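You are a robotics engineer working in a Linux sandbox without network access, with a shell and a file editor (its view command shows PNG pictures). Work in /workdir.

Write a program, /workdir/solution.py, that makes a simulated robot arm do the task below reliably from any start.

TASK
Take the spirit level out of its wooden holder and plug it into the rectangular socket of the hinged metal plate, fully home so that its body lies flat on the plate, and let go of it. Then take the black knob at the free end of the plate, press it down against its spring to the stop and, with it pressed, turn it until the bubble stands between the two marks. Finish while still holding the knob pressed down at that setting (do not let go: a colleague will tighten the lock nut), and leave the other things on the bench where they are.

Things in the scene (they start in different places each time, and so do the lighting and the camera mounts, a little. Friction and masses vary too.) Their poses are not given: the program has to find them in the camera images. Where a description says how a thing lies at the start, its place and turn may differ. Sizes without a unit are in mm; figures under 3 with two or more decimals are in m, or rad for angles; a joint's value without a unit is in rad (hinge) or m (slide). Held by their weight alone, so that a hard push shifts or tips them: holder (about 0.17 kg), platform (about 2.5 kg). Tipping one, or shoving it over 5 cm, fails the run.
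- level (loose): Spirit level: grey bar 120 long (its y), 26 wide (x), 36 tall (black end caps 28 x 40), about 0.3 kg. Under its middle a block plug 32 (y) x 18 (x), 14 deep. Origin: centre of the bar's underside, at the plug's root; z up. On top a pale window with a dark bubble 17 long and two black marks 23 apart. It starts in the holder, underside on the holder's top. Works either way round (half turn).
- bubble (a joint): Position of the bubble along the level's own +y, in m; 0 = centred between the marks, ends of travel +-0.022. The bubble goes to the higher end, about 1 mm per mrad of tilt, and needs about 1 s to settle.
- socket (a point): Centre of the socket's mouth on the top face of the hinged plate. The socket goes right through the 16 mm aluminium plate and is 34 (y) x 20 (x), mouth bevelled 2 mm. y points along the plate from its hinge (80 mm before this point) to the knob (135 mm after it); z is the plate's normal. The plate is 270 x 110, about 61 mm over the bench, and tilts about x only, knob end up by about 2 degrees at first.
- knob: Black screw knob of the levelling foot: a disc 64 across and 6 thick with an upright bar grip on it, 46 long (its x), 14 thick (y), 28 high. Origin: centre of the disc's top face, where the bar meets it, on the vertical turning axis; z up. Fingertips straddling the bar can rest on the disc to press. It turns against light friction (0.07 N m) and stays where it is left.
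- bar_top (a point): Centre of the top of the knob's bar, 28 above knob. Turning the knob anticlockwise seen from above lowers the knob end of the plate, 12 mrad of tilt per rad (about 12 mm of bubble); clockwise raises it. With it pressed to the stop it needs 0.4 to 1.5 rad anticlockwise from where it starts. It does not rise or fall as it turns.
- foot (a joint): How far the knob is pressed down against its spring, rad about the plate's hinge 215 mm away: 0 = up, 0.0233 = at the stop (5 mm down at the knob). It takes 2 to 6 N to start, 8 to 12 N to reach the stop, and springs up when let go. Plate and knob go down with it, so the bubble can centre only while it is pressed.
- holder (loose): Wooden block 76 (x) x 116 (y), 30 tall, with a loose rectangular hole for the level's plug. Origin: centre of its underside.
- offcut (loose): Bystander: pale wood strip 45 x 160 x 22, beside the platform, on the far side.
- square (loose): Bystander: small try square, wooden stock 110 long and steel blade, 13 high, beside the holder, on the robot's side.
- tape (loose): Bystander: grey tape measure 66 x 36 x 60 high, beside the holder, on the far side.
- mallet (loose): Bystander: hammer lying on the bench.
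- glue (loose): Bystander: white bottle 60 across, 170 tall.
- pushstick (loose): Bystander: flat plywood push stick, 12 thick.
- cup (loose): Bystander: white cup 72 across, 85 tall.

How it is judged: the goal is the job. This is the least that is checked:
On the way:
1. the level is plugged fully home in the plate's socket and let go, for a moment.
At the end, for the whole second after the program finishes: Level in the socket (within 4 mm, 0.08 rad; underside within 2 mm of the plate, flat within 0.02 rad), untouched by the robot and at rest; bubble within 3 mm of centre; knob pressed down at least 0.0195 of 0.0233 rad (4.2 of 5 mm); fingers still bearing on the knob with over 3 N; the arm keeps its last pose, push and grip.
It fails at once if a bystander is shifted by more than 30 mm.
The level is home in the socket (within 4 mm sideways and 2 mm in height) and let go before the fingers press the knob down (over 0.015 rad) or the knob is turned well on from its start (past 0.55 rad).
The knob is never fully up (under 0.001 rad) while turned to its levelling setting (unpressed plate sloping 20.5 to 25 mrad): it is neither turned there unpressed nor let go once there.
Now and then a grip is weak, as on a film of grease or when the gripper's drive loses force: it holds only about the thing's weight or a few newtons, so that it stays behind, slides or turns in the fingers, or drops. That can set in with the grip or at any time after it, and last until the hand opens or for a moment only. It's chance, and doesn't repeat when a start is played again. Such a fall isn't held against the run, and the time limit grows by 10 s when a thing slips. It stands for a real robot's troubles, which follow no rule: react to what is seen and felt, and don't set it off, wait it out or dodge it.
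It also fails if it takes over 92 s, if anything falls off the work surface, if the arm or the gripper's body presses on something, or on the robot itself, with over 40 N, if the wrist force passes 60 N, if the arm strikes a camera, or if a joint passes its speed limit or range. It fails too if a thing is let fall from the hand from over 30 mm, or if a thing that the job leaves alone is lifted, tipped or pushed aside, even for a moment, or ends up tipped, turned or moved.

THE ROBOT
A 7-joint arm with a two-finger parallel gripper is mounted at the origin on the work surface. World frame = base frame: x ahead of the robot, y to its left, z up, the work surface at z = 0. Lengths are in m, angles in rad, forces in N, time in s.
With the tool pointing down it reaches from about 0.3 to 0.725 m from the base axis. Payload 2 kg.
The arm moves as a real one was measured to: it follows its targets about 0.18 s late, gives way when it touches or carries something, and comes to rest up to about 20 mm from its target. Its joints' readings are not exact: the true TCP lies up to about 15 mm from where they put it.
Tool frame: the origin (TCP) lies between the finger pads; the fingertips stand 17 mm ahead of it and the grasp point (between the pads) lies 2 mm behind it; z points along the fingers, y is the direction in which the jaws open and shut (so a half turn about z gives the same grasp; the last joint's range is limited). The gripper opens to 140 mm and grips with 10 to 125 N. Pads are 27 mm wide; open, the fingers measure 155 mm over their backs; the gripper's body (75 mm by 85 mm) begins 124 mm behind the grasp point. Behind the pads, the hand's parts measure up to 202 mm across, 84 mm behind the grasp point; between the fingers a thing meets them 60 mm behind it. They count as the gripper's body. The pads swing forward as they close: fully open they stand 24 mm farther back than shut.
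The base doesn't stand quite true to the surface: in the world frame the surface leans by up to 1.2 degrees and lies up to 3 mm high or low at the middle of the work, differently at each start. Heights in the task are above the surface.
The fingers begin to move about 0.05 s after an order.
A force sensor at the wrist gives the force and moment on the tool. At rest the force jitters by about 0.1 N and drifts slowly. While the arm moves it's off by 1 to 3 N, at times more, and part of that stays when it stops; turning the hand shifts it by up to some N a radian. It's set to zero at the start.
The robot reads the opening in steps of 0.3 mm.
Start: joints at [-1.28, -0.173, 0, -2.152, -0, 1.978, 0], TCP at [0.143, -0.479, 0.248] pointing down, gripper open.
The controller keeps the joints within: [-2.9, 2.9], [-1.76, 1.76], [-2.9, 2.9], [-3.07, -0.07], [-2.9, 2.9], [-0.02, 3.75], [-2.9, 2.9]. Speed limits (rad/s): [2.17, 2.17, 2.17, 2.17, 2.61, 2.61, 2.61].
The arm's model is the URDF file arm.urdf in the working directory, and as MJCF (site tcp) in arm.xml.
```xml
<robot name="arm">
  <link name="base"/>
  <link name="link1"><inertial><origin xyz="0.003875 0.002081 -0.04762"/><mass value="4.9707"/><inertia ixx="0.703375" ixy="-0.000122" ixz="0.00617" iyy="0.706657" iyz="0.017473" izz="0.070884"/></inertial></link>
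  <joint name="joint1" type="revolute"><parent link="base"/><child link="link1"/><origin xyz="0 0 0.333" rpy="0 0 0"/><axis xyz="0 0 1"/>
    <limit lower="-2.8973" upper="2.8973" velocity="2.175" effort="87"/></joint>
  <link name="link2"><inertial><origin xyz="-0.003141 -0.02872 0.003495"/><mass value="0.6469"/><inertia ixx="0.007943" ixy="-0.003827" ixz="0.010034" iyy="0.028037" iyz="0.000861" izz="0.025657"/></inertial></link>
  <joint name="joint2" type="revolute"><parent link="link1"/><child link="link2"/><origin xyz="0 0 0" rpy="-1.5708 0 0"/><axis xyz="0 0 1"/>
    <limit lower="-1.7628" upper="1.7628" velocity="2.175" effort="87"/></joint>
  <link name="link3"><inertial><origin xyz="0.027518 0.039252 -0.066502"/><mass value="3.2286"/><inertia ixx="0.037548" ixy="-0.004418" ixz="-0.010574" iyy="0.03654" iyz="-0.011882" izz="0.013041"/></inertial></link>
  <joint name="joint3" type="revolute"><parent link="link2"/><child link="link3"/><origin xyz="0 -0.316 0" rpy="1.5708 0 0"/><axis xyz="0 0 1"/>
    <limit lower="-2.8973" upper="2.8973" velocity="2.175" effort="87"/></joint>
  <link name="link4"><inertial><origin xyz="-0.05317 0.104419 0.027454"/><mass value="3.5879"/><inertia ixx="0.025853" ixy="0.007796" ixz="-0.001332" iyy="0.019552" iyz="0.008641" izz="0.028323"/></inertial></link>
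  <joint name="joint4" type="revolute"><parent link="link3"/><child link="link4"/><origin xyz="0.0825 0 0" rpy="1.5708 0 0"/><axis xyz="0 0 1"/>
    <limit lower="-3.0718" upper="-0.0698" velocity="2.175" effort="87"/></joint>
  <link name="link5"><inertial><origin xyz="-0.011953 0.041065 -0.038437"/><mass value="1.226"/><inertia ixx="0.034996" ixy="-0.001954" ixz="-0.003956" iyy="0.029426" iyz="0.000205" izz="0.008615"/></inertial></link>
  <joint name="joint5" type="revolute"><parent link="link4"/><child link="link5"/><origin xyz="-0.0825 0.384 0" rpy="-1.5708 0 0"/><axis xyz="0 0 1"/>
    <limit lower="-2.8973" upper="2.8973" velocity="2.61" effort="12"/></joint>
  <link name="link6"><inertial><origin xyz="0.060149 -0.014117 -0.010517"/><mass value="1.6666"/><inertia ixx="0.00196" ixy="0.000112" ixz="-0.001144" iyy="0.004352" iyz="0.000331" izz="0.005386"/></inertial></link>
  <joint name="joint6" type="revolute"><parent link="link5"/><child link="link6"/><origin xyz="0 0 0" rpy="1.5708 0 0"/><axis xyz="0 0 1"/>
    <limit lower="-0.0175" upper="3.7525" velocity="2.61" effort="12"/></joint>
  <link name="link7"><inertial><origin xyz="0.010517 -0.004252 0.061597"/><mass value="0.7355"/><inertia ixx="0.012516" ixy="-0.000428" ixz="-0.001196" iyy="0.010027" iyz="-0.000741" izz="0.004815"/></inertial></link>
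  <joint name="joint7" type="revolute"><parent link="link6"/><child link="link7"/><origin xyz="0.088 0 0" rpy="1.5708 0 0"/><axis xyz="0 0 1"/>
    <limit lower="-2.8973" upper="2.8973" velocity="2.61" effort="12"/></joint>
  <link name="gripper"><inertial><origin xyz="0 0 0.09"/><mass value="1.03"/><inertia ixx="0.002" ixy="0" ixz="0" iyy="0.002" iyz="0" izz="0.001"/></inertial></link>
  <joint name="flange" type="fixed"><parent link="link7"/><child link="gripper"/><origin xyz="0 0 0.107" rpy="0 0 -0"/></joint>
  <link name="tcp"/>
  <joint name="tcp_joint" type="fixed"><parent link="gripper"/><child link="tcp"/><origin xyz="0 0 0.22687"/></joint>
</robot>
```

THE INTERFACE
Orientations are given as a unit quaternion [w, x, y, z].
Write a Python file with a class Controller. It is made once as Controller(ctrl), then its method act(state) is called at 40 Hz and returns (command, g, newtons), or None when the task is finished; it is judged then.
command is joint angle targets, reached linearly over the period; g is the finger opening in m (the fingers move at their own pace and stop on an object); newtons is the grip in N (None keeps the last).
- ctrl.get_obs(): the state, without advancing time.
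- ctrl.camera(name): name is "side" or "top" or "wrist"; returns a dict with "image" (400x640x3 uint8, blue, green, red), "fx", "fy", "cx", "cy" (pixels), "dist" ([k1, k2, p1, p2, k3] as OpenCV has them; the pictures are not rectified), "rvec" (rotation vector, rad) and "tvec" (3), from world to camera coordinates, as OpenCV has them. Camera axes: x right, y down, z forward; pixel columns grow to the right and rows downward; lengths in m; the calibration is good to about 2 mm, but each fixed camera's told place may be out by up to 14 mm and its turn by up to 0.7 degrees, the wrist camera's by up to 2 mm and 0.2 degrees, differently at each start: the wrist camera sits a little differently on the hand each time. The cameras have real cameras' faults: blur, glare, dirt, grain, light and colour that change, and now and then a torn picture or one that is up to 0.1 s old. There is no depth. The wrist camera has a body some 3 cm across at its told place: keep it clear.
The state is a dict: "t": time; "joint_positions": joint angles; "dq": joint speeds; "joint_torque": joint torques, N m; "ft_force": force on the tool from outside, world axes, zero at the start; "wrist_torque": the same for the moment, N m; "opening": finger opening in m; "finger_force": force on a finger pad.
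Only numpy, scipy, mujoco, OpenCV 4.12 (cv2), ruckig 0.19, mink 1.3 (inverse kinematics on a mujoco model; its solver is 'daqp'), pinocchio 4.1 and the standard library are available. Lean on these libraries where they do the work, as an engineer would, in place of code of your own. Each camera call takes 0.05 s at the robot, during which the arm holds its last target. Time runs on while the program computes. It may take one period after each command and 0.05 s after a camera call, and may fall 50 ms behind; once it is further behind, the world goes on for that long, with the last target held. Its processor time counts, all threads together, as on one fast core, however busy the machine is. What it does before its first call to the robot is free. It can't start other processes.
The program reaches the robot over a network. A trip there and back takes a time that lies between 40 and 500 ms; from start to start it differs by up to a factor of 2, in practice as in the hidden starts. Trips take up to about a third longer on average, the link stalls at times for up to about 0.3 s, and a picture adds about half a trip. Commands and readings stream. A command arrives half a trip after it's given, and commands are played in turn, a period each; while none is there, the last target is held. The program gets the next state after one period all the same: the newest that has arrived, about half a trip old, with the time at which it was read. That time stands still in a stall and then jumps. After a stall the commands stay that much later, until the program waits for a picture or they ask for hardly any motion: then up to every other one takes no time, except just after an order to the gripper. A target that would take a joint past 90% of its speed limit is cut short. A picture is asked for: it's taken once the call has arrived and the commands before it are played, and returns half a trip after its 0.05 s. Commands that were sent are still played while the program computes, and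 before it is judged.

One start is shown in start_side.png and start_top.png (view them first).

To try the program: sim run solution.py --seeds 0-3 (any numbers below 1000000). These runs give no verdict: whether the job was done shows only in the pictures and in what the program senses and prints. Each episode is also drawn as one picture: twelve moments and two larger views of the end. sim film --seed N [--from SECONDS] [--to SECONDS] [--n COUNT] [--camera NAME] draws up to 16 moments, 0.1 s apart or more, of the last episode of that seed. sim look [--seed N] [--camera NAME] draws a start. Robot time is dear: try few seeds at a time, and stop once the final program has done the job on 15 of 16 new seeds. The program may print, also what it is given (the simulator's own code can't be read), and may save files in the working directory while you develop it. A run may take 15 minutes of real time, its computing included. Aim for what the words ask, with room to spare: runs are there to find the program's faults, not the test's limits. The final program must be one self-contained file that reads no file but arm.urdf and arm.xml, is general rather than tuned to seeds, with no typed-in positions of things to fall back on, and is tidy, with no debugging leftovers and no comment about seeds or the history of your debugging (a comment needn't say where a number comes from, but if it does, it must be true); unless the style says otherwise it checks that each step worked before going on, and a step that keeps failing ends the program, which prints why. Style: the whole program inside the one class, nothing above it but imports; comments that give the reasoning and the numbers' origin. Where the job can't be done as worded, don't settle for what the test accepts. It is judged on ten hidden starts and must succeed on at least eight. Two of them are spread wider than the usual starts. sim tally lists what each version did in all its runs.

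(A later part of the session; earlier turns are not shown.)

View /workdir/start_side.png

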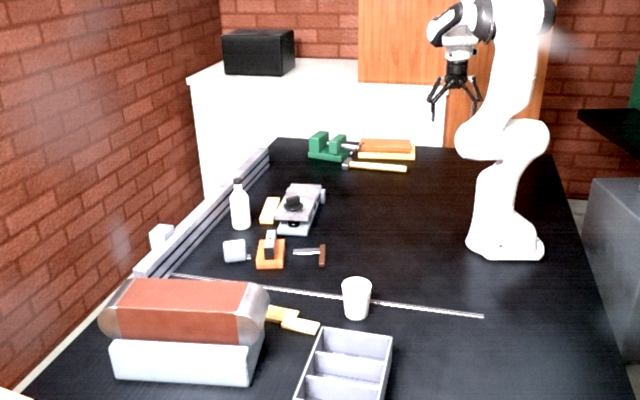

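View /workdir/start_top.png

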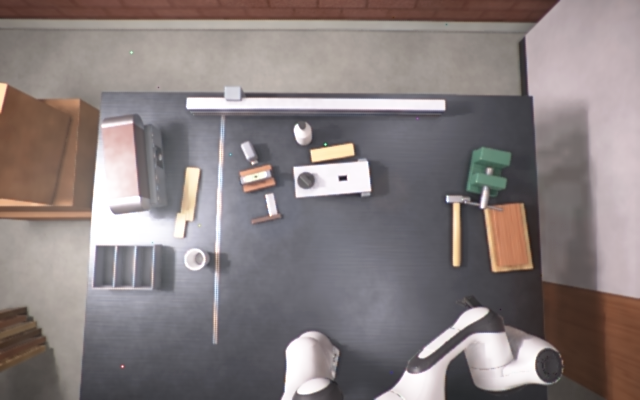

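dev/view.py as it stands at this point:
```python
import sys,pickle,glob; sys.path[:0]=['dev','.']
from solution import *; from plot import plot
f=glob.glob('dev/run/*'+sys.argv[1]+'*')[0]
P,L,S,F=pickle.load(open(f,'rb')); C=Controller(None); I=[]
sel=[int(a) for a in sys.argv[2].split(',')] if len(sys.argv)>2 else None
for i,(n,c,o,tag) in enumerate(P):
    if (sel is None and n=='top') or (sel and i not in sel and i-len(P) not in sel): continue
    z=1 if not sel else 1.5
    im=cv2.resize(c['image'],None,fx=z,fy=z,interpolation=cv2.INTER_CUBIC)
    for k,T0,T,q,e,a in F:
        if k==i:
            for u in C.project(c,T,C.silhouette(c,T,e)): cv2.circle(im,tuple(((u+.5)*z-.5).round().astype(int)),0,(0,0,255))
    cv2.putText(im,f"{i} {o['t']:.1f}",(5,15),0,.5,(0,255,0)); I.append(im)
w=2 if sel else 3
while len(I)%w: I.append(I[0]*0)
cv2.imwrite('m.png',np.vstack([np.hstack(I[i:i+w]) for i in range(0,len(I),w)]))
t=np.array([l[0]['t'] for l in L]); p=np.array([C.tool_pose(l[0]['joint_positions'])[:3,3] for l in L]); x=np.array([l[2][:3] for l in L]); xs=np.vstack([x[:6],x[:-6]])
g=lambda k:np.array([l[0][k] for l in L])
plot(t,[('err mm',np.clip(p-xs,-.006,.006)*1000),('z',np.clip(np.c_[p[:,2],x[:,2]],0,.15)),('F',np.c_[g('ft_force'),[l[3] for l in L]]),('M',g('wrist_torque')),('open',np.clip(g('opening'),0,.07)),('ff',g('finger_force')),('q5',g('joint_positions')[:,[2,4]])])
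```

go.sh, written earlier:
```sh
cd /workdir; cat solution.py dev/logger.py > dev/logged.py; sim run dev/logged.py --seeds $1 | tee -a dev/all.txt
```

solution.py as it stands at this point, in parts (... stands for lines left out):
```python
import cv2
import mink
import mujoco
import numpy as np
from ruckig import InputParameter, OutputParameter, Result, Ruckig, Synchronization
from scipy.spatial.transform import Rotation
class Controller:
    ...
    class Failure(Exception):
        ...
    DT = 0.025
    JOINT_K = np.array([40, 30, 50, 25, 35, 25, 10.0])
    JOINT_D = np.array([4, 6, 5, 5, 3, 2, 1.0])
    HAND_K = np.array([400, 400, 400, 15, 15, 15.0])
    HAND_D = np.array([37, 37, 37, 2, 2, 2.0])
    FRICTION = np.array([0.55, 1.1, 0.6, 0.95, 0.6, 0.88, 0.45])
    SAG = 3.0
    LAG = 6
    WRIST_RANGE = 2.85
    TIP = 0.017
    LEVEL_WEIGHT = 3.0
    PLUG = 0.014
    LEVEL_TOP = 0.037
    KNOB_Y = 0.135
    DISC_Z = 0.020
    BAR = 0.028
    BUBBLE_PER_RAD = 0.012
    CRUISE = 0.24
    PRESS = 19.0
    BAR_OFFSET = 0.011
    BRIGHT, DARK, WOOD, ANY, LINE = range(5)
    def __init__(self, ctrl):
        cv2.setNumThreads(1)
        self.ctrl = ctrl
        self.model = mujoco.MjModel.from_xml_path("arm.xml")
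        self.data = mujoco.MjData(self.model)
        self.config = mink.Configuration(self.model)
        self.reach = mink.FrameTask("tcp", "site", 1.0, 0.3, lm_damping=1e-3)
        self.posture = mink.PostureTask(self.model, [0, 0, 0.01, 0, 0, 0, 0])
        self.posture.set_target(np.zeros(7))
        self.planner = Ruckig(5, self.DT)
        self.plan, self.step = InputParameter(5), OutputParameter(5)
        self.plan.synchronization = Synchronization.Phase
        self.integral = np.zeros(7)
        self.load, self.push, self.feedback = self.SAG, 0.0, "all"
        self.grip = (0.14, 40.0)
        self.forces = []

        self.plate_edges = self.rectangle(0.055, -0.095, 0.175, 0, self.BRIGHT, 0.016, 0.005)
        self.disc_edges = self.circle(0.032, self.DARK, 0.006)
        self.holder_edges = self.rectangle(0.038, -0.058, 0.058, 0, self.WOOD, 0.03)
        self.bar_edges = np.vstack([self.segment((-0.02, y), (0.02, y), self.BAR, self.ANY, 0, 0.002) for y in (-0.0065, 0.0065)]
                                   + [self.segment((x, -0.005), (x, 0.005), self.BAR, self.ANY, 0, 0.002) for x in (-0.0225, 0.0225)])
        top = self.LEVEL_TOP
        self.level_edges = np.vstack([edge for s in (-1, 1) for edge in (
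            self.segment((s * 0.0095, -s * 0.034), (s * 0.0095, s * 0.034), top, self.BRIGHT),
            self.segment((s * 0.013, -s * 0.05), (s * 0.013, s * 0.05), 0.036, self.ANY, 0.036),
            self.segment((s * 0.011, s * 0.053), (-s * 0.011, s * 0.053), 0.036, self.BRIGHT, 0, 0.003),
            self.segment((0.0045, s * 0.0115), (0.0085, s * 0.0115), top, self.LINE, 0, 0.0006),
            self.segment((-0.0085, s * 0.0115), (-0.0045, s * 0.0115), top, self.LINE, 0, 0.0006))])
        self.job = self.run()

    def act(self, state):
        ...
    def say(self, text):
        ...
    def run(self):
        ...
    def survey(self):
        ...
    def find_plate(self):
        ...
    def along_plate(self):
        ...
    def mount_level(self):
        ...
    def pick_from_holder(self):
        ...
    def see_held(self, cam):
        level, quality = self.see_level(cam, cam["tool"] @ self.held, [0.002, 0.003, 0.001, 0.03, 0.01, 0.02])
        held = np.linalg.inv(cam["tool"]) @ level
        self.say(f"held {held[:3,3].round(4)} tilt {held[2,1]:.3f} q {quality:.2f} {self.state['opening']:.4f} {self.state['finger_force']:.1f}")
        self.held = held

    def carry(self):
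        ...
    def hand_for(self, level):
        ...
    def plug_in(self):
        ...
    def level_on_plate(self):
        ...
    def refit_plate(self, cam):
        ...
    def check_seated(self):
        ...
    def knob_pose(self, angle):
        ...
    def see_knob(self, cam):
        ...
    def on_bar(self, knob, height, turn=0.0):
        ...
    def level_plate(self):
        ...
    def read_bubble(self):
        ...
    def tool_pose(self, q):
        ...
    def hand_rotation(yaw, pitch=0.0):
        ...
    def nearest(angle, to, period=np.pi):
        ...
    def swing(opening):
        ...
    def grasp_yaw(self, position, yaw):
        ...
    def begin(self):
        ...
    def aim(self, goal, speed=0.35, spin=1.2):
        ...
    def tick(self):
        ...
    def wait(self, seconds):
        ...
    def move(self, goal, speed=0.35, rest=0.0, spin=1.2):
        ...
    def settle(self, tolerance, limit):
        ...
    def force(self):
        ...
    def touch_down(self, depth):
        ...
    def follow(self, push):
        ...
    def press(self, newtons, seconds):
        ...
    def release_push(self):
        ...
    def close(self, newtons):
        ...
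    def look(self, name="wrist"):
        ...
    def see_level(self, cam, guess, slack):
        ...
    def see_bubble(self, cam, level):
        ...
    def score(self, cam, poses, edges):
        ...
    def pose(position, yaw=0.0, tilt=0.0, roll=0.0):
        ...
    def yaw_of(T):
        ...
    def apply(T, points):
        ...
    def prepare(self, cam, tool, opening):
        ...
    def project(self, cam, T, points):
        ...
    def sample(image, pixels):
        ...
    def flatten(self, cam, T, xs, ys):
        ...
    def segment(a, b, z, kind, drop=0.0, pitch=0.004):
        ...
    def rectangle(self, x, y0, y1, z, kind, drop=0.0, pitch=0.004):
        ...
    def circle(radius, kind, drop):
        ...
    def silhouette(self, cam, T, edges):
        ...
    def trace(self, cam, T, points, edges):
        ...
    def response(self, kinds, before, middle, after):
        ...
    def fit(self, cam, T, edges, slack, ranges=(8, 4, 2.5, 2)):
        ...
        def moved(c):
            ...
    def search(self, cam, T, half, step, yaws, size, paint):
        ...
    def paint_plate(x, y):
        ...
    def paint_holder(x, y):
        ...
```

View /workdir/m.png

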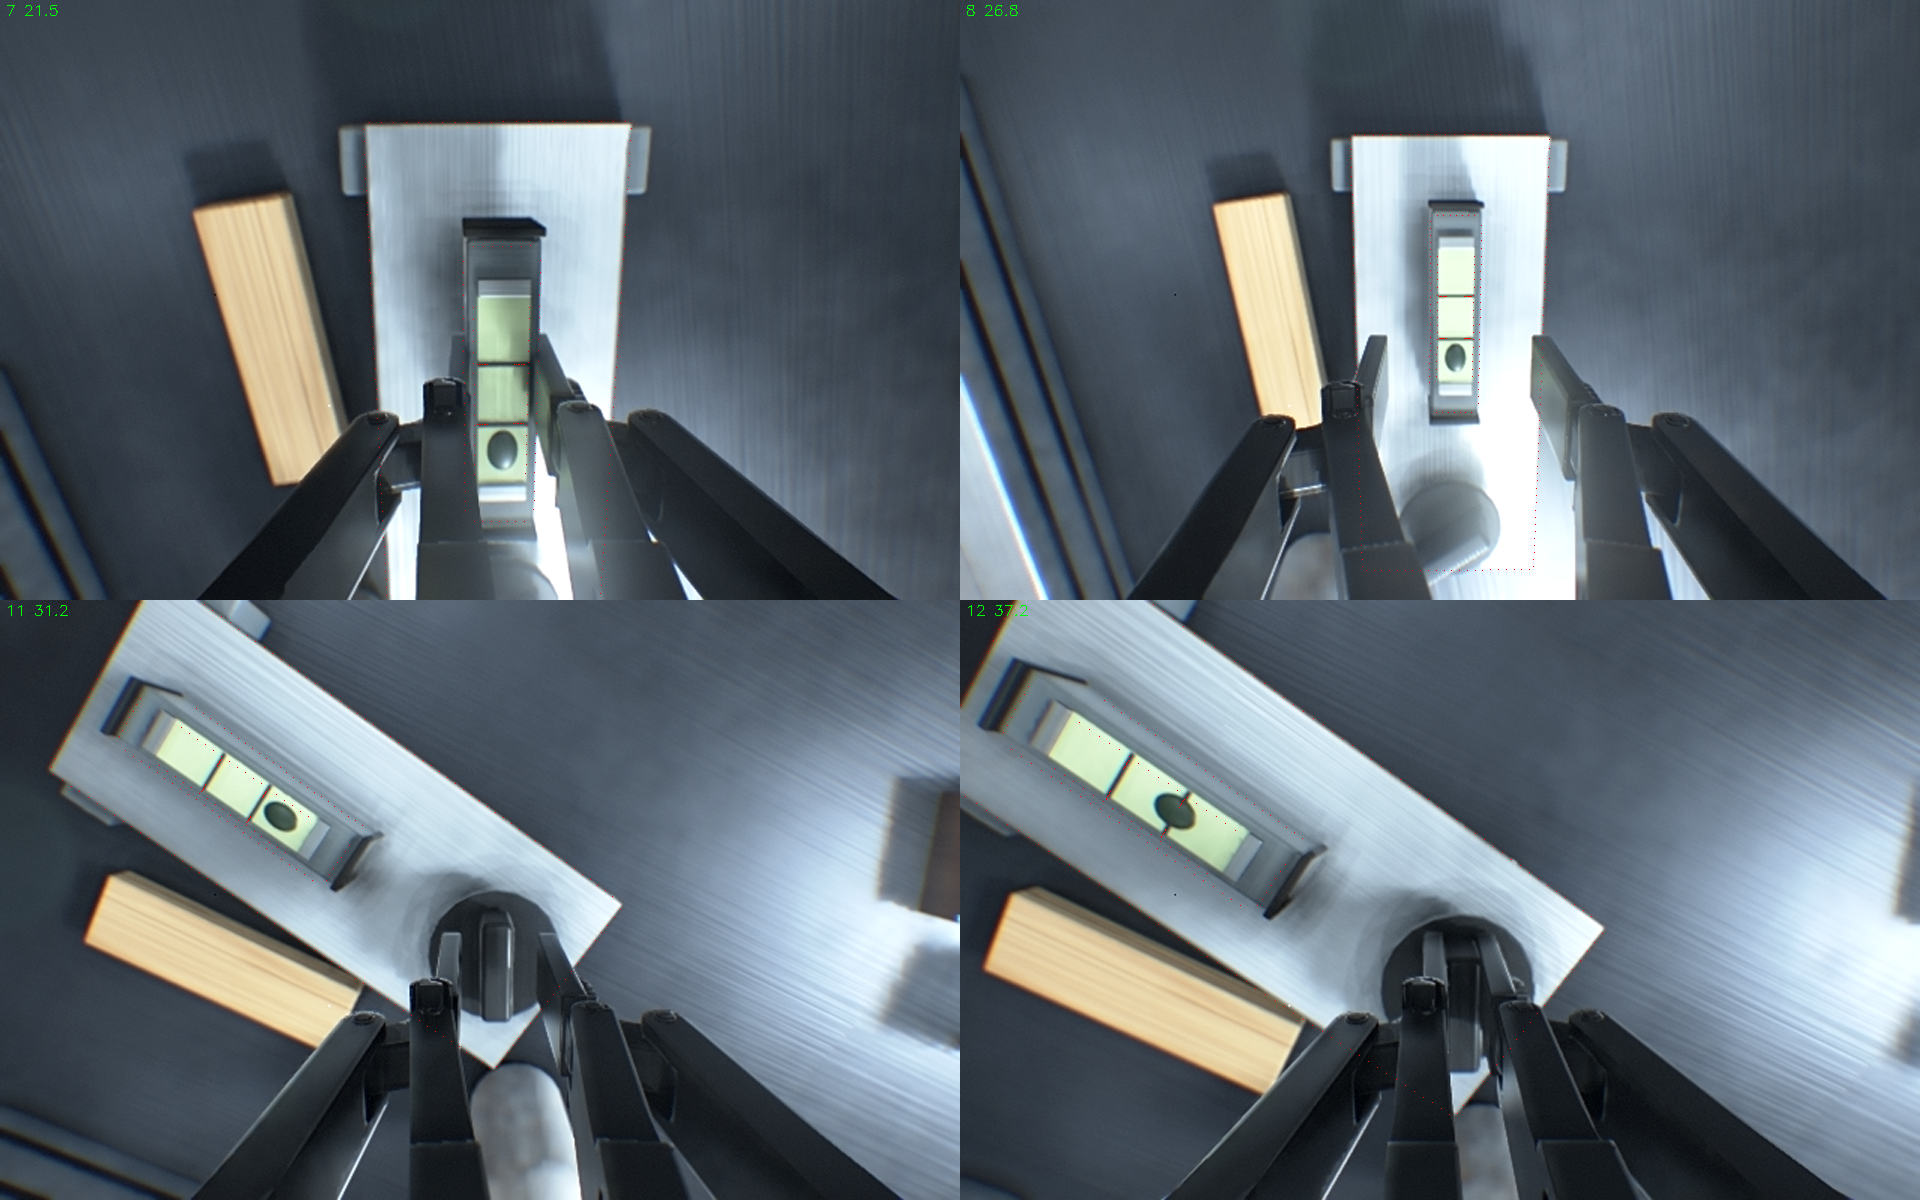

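```bash
cd /workdir; sed -i 's/self.BRIGHT, 0.016, 0.005)/self.BRIGHT, 0, 0.005)/; s/\[0.002, 0.003, 0.001, 0.03, 0.01, 0.02\]/[0.002, 0.003, 0.0003, 0.003, 0.003, 0.02]/' solution.py; bash dev/go.sh 0,2,14,16,28
```

```text
seed 0: ran (41.48 s, 1.39 s of it while the program computed)
  peaks (forces smoothed over 0.04 s; joint_speed as a share of its limit): {'wrist_N': 19.87, 'joint_speed': 0.6}
  printed:
      4.4 s  plate at [0.4625 0.1167 0.0798], outline match 0.85
      7.4 s  holder at [ 0.5209 -0.1377  0.0532], outline match 0.76
      8.8 s  holder at [ 0.5206 -0.1364  0.0508], outline match 0.67
     12.5 s  holder top felt at 0.0407
     13.4 s  level at [ 0.5205 -0.1371  0.0407], match 0.31
     14.7 s  gripped 0.0228 79.5 held [ 0.0007 -0.0006  0.0263]
     15.5 s  held [ 0.001  -0.0013  0.0263] tilt -0.001 q 0.42 0.0228 79.3
     19.4 s  held [ 0.0032 -0.0011  0.0263] tilt -0.001 q 0.52 0.0228 79.3
     19.4 s  plate at [0.459  0.1172 0.0792], outline match 0.97
     20.4 s  held [ 0.0039 -0.0008  0.0263] tilt -0.001 q 0.33 0.0228 79.3
     20.4 s  plate at [0.4589 0.1174 0.0788], outline match 0.91
     22.7 s  touched [ 0.0007 -0.0003 -0.002 ]
     23.5 s  pushed [ 0.0002 -0.0005 -0.0022]
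     25.8 s  plate at [0.4603 0.1162 0.0787], outline match 0.69
     25.8 s  seated [ 0.0008 -0.0004  0.0008] 0.75 (np.float64(0.020999999999999727), np.float64(0.8107302994788427))
     27.7 s  plate at [0.4636 0.1193 0.0783], outline match 1.00
     27.7 s  knob [0.499  0.2485 0.1061] q 1.00 bar 0.70 0.75 0.49
     29.0 s  plate at [0.4632 0.1199 0.0777], outline match 1.00
     29.0 s  knob [0.4985 0.2491 0.1055] q 0.94 bar 0.67 0.71 0.40
     30.5 s  bubble 0.0220 0.93 level [ 0.0004 -0.0005 -0.0001] 0.98 1.00
     33.1 s  disc felt at 0.1013
     33.8 s  gripped 0.0125 41.1
     35.3 s  pressed 0.0970 18.3 23.2
     36.6 s  bubble 0.0122 0.94 level [0.0004 0.0012 0.0001] 0.86 1.00
     39.9 s  bubble 0.0002 0.93 level [0.0006 0.0002 0.0002] 0.69 0.98
     39.9 s  done 0.0968 18.2 turn 1.02 q7 -0.96
    dev/run/22277_10204_3994.pkl
seed 2: ran (40.77 s, 1.44 s of it while the program computed)
  peaks (forces smoothed over 0.04 s; joint_speed as a share of its limit): {'wrist_N': 19.77, 'joint_speed': 0.57}
  printed:
      4.4 s  plate at [0.4995 0.2271 0.08  ], outline match 0.99
      7.8 s  holder at [ 0.5137 -0.1656  0.0364], outline match 0.84
      9.2 s  holder at [ 0.5139 -0.1635  0.0335], outline match 0.78
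     12.2 s  holder top felt at 0.0365
     13.1 s  level at [ 0.5126 -0.1639  0.0365], match 0.75
     14.3 s  gripped 0.0228 79.6 held [-0.0006 -0.0003  0.0262]
     15.1 s  held [-0.0002 -0.0013  0.0262] tilt 0.001 q 0.80 0.0228 79.3
     19.0 s  held [-0.0003 -0.0013  0.0263] tilt 0.002 q 0.77 0.0228 79.3
     19.0 s  plate at [0.4963 0.2268 0.0786], outline match 0.96
     19.9 s  held [-0.0003 -0.0014  0.0263] tilt 0.002 q 0.82 0.0228 79.3
     19.9 s  plate at [0.496  0.2272 0.0776], outline match 0.98
     22.8 s  touched [-0.0003 -0.0007 -0.0012]
     23.6 s  pushed [-0.0006 -0.0009 -0.0015]
     25.8 s  plate at [0.4976 0.2263 0.0776], outline match 0.84
     25.8 s  seated [ 0.0002 -0.0004 -0.0014] 0.87 (np.float64(0.021399999999999725), np.float64(0.9038767900698985))
     27.7 s  plate at [0.5003 0.2296 0.0768], outline match 0.98
     27.7 s  knob [0.5301 0.3599 0.1049] q 1.00 bar 0.70 0.66 0.42
     28.9 s  plate at [0.5    0.23   0.0759], outline match 0.98
     28.9 s  knob [0.5297 0.3603 0.104 ] q 0.94 bar 0.82 0.59 0.39
     30.0 s  bubble 0.0222 0.96 level [ 0.0001 -0.0014 -0.0003] 0.79 0.98
     32.4 s  disc felt at 0.1011
     33.1 s  gripped 0.0125 40.6
     34.6 s  pressed 0.0967 17.8 22.9
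     35.9 s  bubble 0.0118 0.98 level [ 0.0002  0.0003 -0.0004] 0.64 0.98
     39.2 s  bubble -0.0004 0.95 level [-0.0001 -0.0001 -0.0004] 0.77 0.92
     39.2 s  done 0.0965 20.1 turn 0.98 q7 -0.99
    dev/run/22275_10205_3922.pkl
seed 14: ran (40.78 s, 1.46 s of it while the program computed)
  peaks (forces smoothed over 0.04 s; joint_speed as a share of its limit): {'wrist_N': 19.84, 'joint_speed': 0.54}
  printed:
      4.8 s  plate at [ 0.5044 -0.3145  0.0752], outline match 0.96
      8.3 s  holder at [0.6181 0.2138 0.0413], outline match 0.84
      9.7 s  holder at [0.6178 0.2132 0.0429], outline match 0.83
     13.0 s  holder top felt at 0.0399
     13.8 s  level at [0.6148 0.2149 0.0399], match 0.56
     15.1 s  gripped 0.0225 79.5 held [ 0.     -0.0004  0.0263]
     15.9 s  held [ 0.0016 -0.0007  0.0263] tilt -0.001 q 0.69 0.0225 79.3
     20.4 s  held [ 0.0018 -0.0016  0.0263] tilt -0.001 q 0.80 0.0225 79.3
     20.4 s  plate at [ 0.5023 -0.3126  0.0749], outline match 1.00
     21.1 s  held [ 0.0016 -0.0012  0.0264] tilt -0.001 q 0.81 0.0225 79.3
     21.1 s  plate at [ 0.5024 -0.3123  0.0746], outline match 1.00
     23.4 s  touched [-0.0004  0.0004  0.0002]
     24.2 s  pushed [-0.0006  0.0006  0.    ]
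     26.5 s  plate at [ 0.5024 -0.314   0.0744], outline match 0.88
     26.5 s  seated [-0.0009  0.0009 -0.0005] 0.72 (np.float64(0.021399999999999725), np.float64(0.9351060733439029))
     28.4 s  plate at [ 0.5062 -0.3112  0.0755], outline match 0.95
     28.4 s  knob [ 0.4737 -0.1801  0.098 ] q 0.65 bar 0.94 0.65 0.42
     29.6 s  plate at [ 0.5061 -0.31    0.0755], outline match 0.93
     29.6 s  knob [ 0.4738 -0.1792  0.0978] q 0.67 bar 0.97 0.64 0.44
     30.6 s  bubble 0.0220 0.94 level [-0.0006 -0.0009 -0.    ] 0.77 0.96
     32.9 s  disc felt at 0.0961
     33.6 s  gripped 0.0125 40.8
     35.1 s  pressed 0.0913 16.6 23.5
     36.4 s  bubble 0.0076 0.96 level [-0.0005  0.0027 -0.0003] 0.74 0.99
     39.2 s  bubble -0.0006 0.95 level [-0.0005  0.0025  0.0003] 0.82 0.95
     39.2 s  done 0.0911 20.1 turn 0.63 q7 -2.21
    dev/run/22276_10208_3924.pkl
seed 16: ran (39.91 s, 1.33 s of it while the program computed)
  peaks (forces smoothed over 0.04 s; joint_speed as a share of its limit): {'wrist_N': 23.9, 'joint_speed': 0.58}
  printed:
      4.4 s  plate at [ 0.6776 -0.18    0.0782], outline match 0.97
      7.2 s  holder at [0.6587 0.1234 0.0455], outline match 0.76
      8.6 s  holder at [0.6582 0.1245 0.0445], outline match 0.75
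     11.9 s  holder top felt at 0.0425
     12.8 s  level at [0.6576 0.1261 0.0425], match 0.80
     14.1 s  gripped 0.0225 79.7 held [-0.0005 -0.      0.0264]
     14.9 s  held [-0.0001 -0.0003  0.0264] tilt 0.001 q 0.76 0.0225 79.6
     18.6 s  held [-0.0001 -0.0011  0.0265] tilt 0.001 q 0.87 0.0225 79.5
     18.6 s  plate at [ 0.6758 -0.1784  0.0781], outline match 1.00
     19.7 s  held [-0.0002 -0.0004  0.0266] tilt 0.001 q 0.87 0.0225 79.5
     19.7 s  plate at [ 0.676  -0.1783  0.078 ], outline match 1.00
     21.4 s  touched [ 0.0005 -0.0006  0.0144]
     22.2 s  pushed [ 0.0001 -0.0006  0.0141]
     24.4 s  plate at [ 0.6764 -0.1798  0.0778], outline match 0.91
     24.4 s  seated [-0.0004 -0.0014 -0.0003] 0.55 (np.float64(-0.008200000000000096), np.float64(0.9183068461116025))
     26.3 s  plate at [ 0.6799 -0.1777  0.0797], outline match 1.00
     26.3 s  knob [ 0.6892 -0.0434  0.1041] q 0.77 bar 0.91 0.55 0.38
     27.5 s  plate at [ 0.6796 -0.1771  0.0804], outline match 1.00
     27.5 s  knob [ 0.6887 -0.0433  0.1046] q 0.65 bar 0.85 0.59 0.34
     28.6 s  bubble -0.0168 0.94 level [ 0.0016 -0.0019  0.0005] 0.52 0.97
     31.0 s  disc felt at 0.1006
     31.7 s  gripped 0.0125 41.1
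     33.2 s  pressed 0.0955 17.9 22.4
     34.5 s  bubble -0.0168 0.43 level [ 0.0006 -0.0006  0.0001] 0.22 0.96
     38.4 s  bubble 0.0000 0.00 level [-0.0001  0.     -0.    ] 0.02 0.10
     38.4 s  done 0.0954 18.1 turn -1.40 q7 0.55
    dev/run/22275_10214_3838.pkl
seed 28: ran (39.03 s, 1.23 s of it while the program computed)
  peaks (forces smoothed over 0.04 s; joint_speed as a share of its limit): {'wrist_N': 19.46, 'joint_speed': 0.54}
  printed:
      4.2 s  plate at [0.4637 0.1983 0.0759], outline match 0.97
      7.9 s  holder at [ 0.572  -0.0949  0.0423], outline match 0.83
      9.3 s  holder at [ 0.5712 -0.0943  0.0428], outline match 0.75
     12.5 s  holder top felt at 0.0428
     13.3 s  level at [ 0.5703 -0.093   0.0428], match 0.77
     14.6 s  gripped 0.0228 79.5 held [-0.0009 -0.0002  0.0258]
     15.4 s  held [-0.0007  0.0002  0.0258] tilt -0.002 q 0.79 0.0228 79.2
     19.6 s  held [-0.0005  0.0006  0.0258] tilt 0.002 q 0.61 0.0228 79.2
     19.6 s  plate at [0.4609 0.1986 0.075 ], outline match 1.00
     20.3 s  held [-0.0007  0.0006  0.0258] tilt 0.001 q 0.83 0.0228 79.2
     20.3 s  plate at [0.4607 0.1989 0.0742], outline match 1.00
     22.2 s  touched [-0.0001 -0.0008  0.0026]
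     23.1 s  pushed [-0.0006 -0.001   0.0022]
     25.3 s  plate at [0.4617 0.1976 0.0735], outline match 0.97
     25.3 s  seated [0.     0.0005 0.0003] 0.76 (np.float64(0.021199999999999726), np.float64(0.9279082765863709))
     27.2 s  plate at [0.4626 0.201  0.074 ], outline match 1.00
     27.2 s  knob [0.4968 0.3308 0.1008] q 0.98 bar 0.91 0.49 0.32
     28.3 s  plate at [0.4623 0.2009 0.0742], outline match 1.00
     28.3 s  knob [0.4964 0.3306 0.101 ] q 0.77 bar 0.91 0.32 0.25
     29.1 s  bubble 0.0218 0.98 level [-0.0008  0.0001 -0.    ] 0.58 1.00
     31.3 s  disc felt at 0.0991
     32.0 s  gripped 0.0125 42.5
     33.5 s  pressed 0.0947 18.3 23.1
     34.8 s  bubble 0.0068 0.98 level [-0.0009  0.0011 -0.0001] 0.68 0.99
     37.5 s  bubble -0.0000 0.98 level [-0.0006  0.0007  0.    ] 0.62 0.98
     37.5 s  done 0.0946 19.0 turn 0.57 q7 -0.64
    dev/run/22346_13062_3753.pkl
seed 0 drawn, picture: /workdir/pics/film_13_0.png
seed 2 drawn, picture: /workdir/pics/film_13_2.png
seed 14 drawn, picture: /workdir/pics/film_13_14.png
seed 16 drawn, picture: /workdir/pics/film_13_16.png
seed 28 drawn, picture: /workdir/pics/film_13_28.png
5 run
```

```bash
cd /workdir; python3 dev/view.py 10204 4,5,7,13; mv m.png m2.png; python3 dev/view.py 10214 4,7,8,11
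```

View /workdir/m.png

View /workdir/p.png

View /workdir/m2.png

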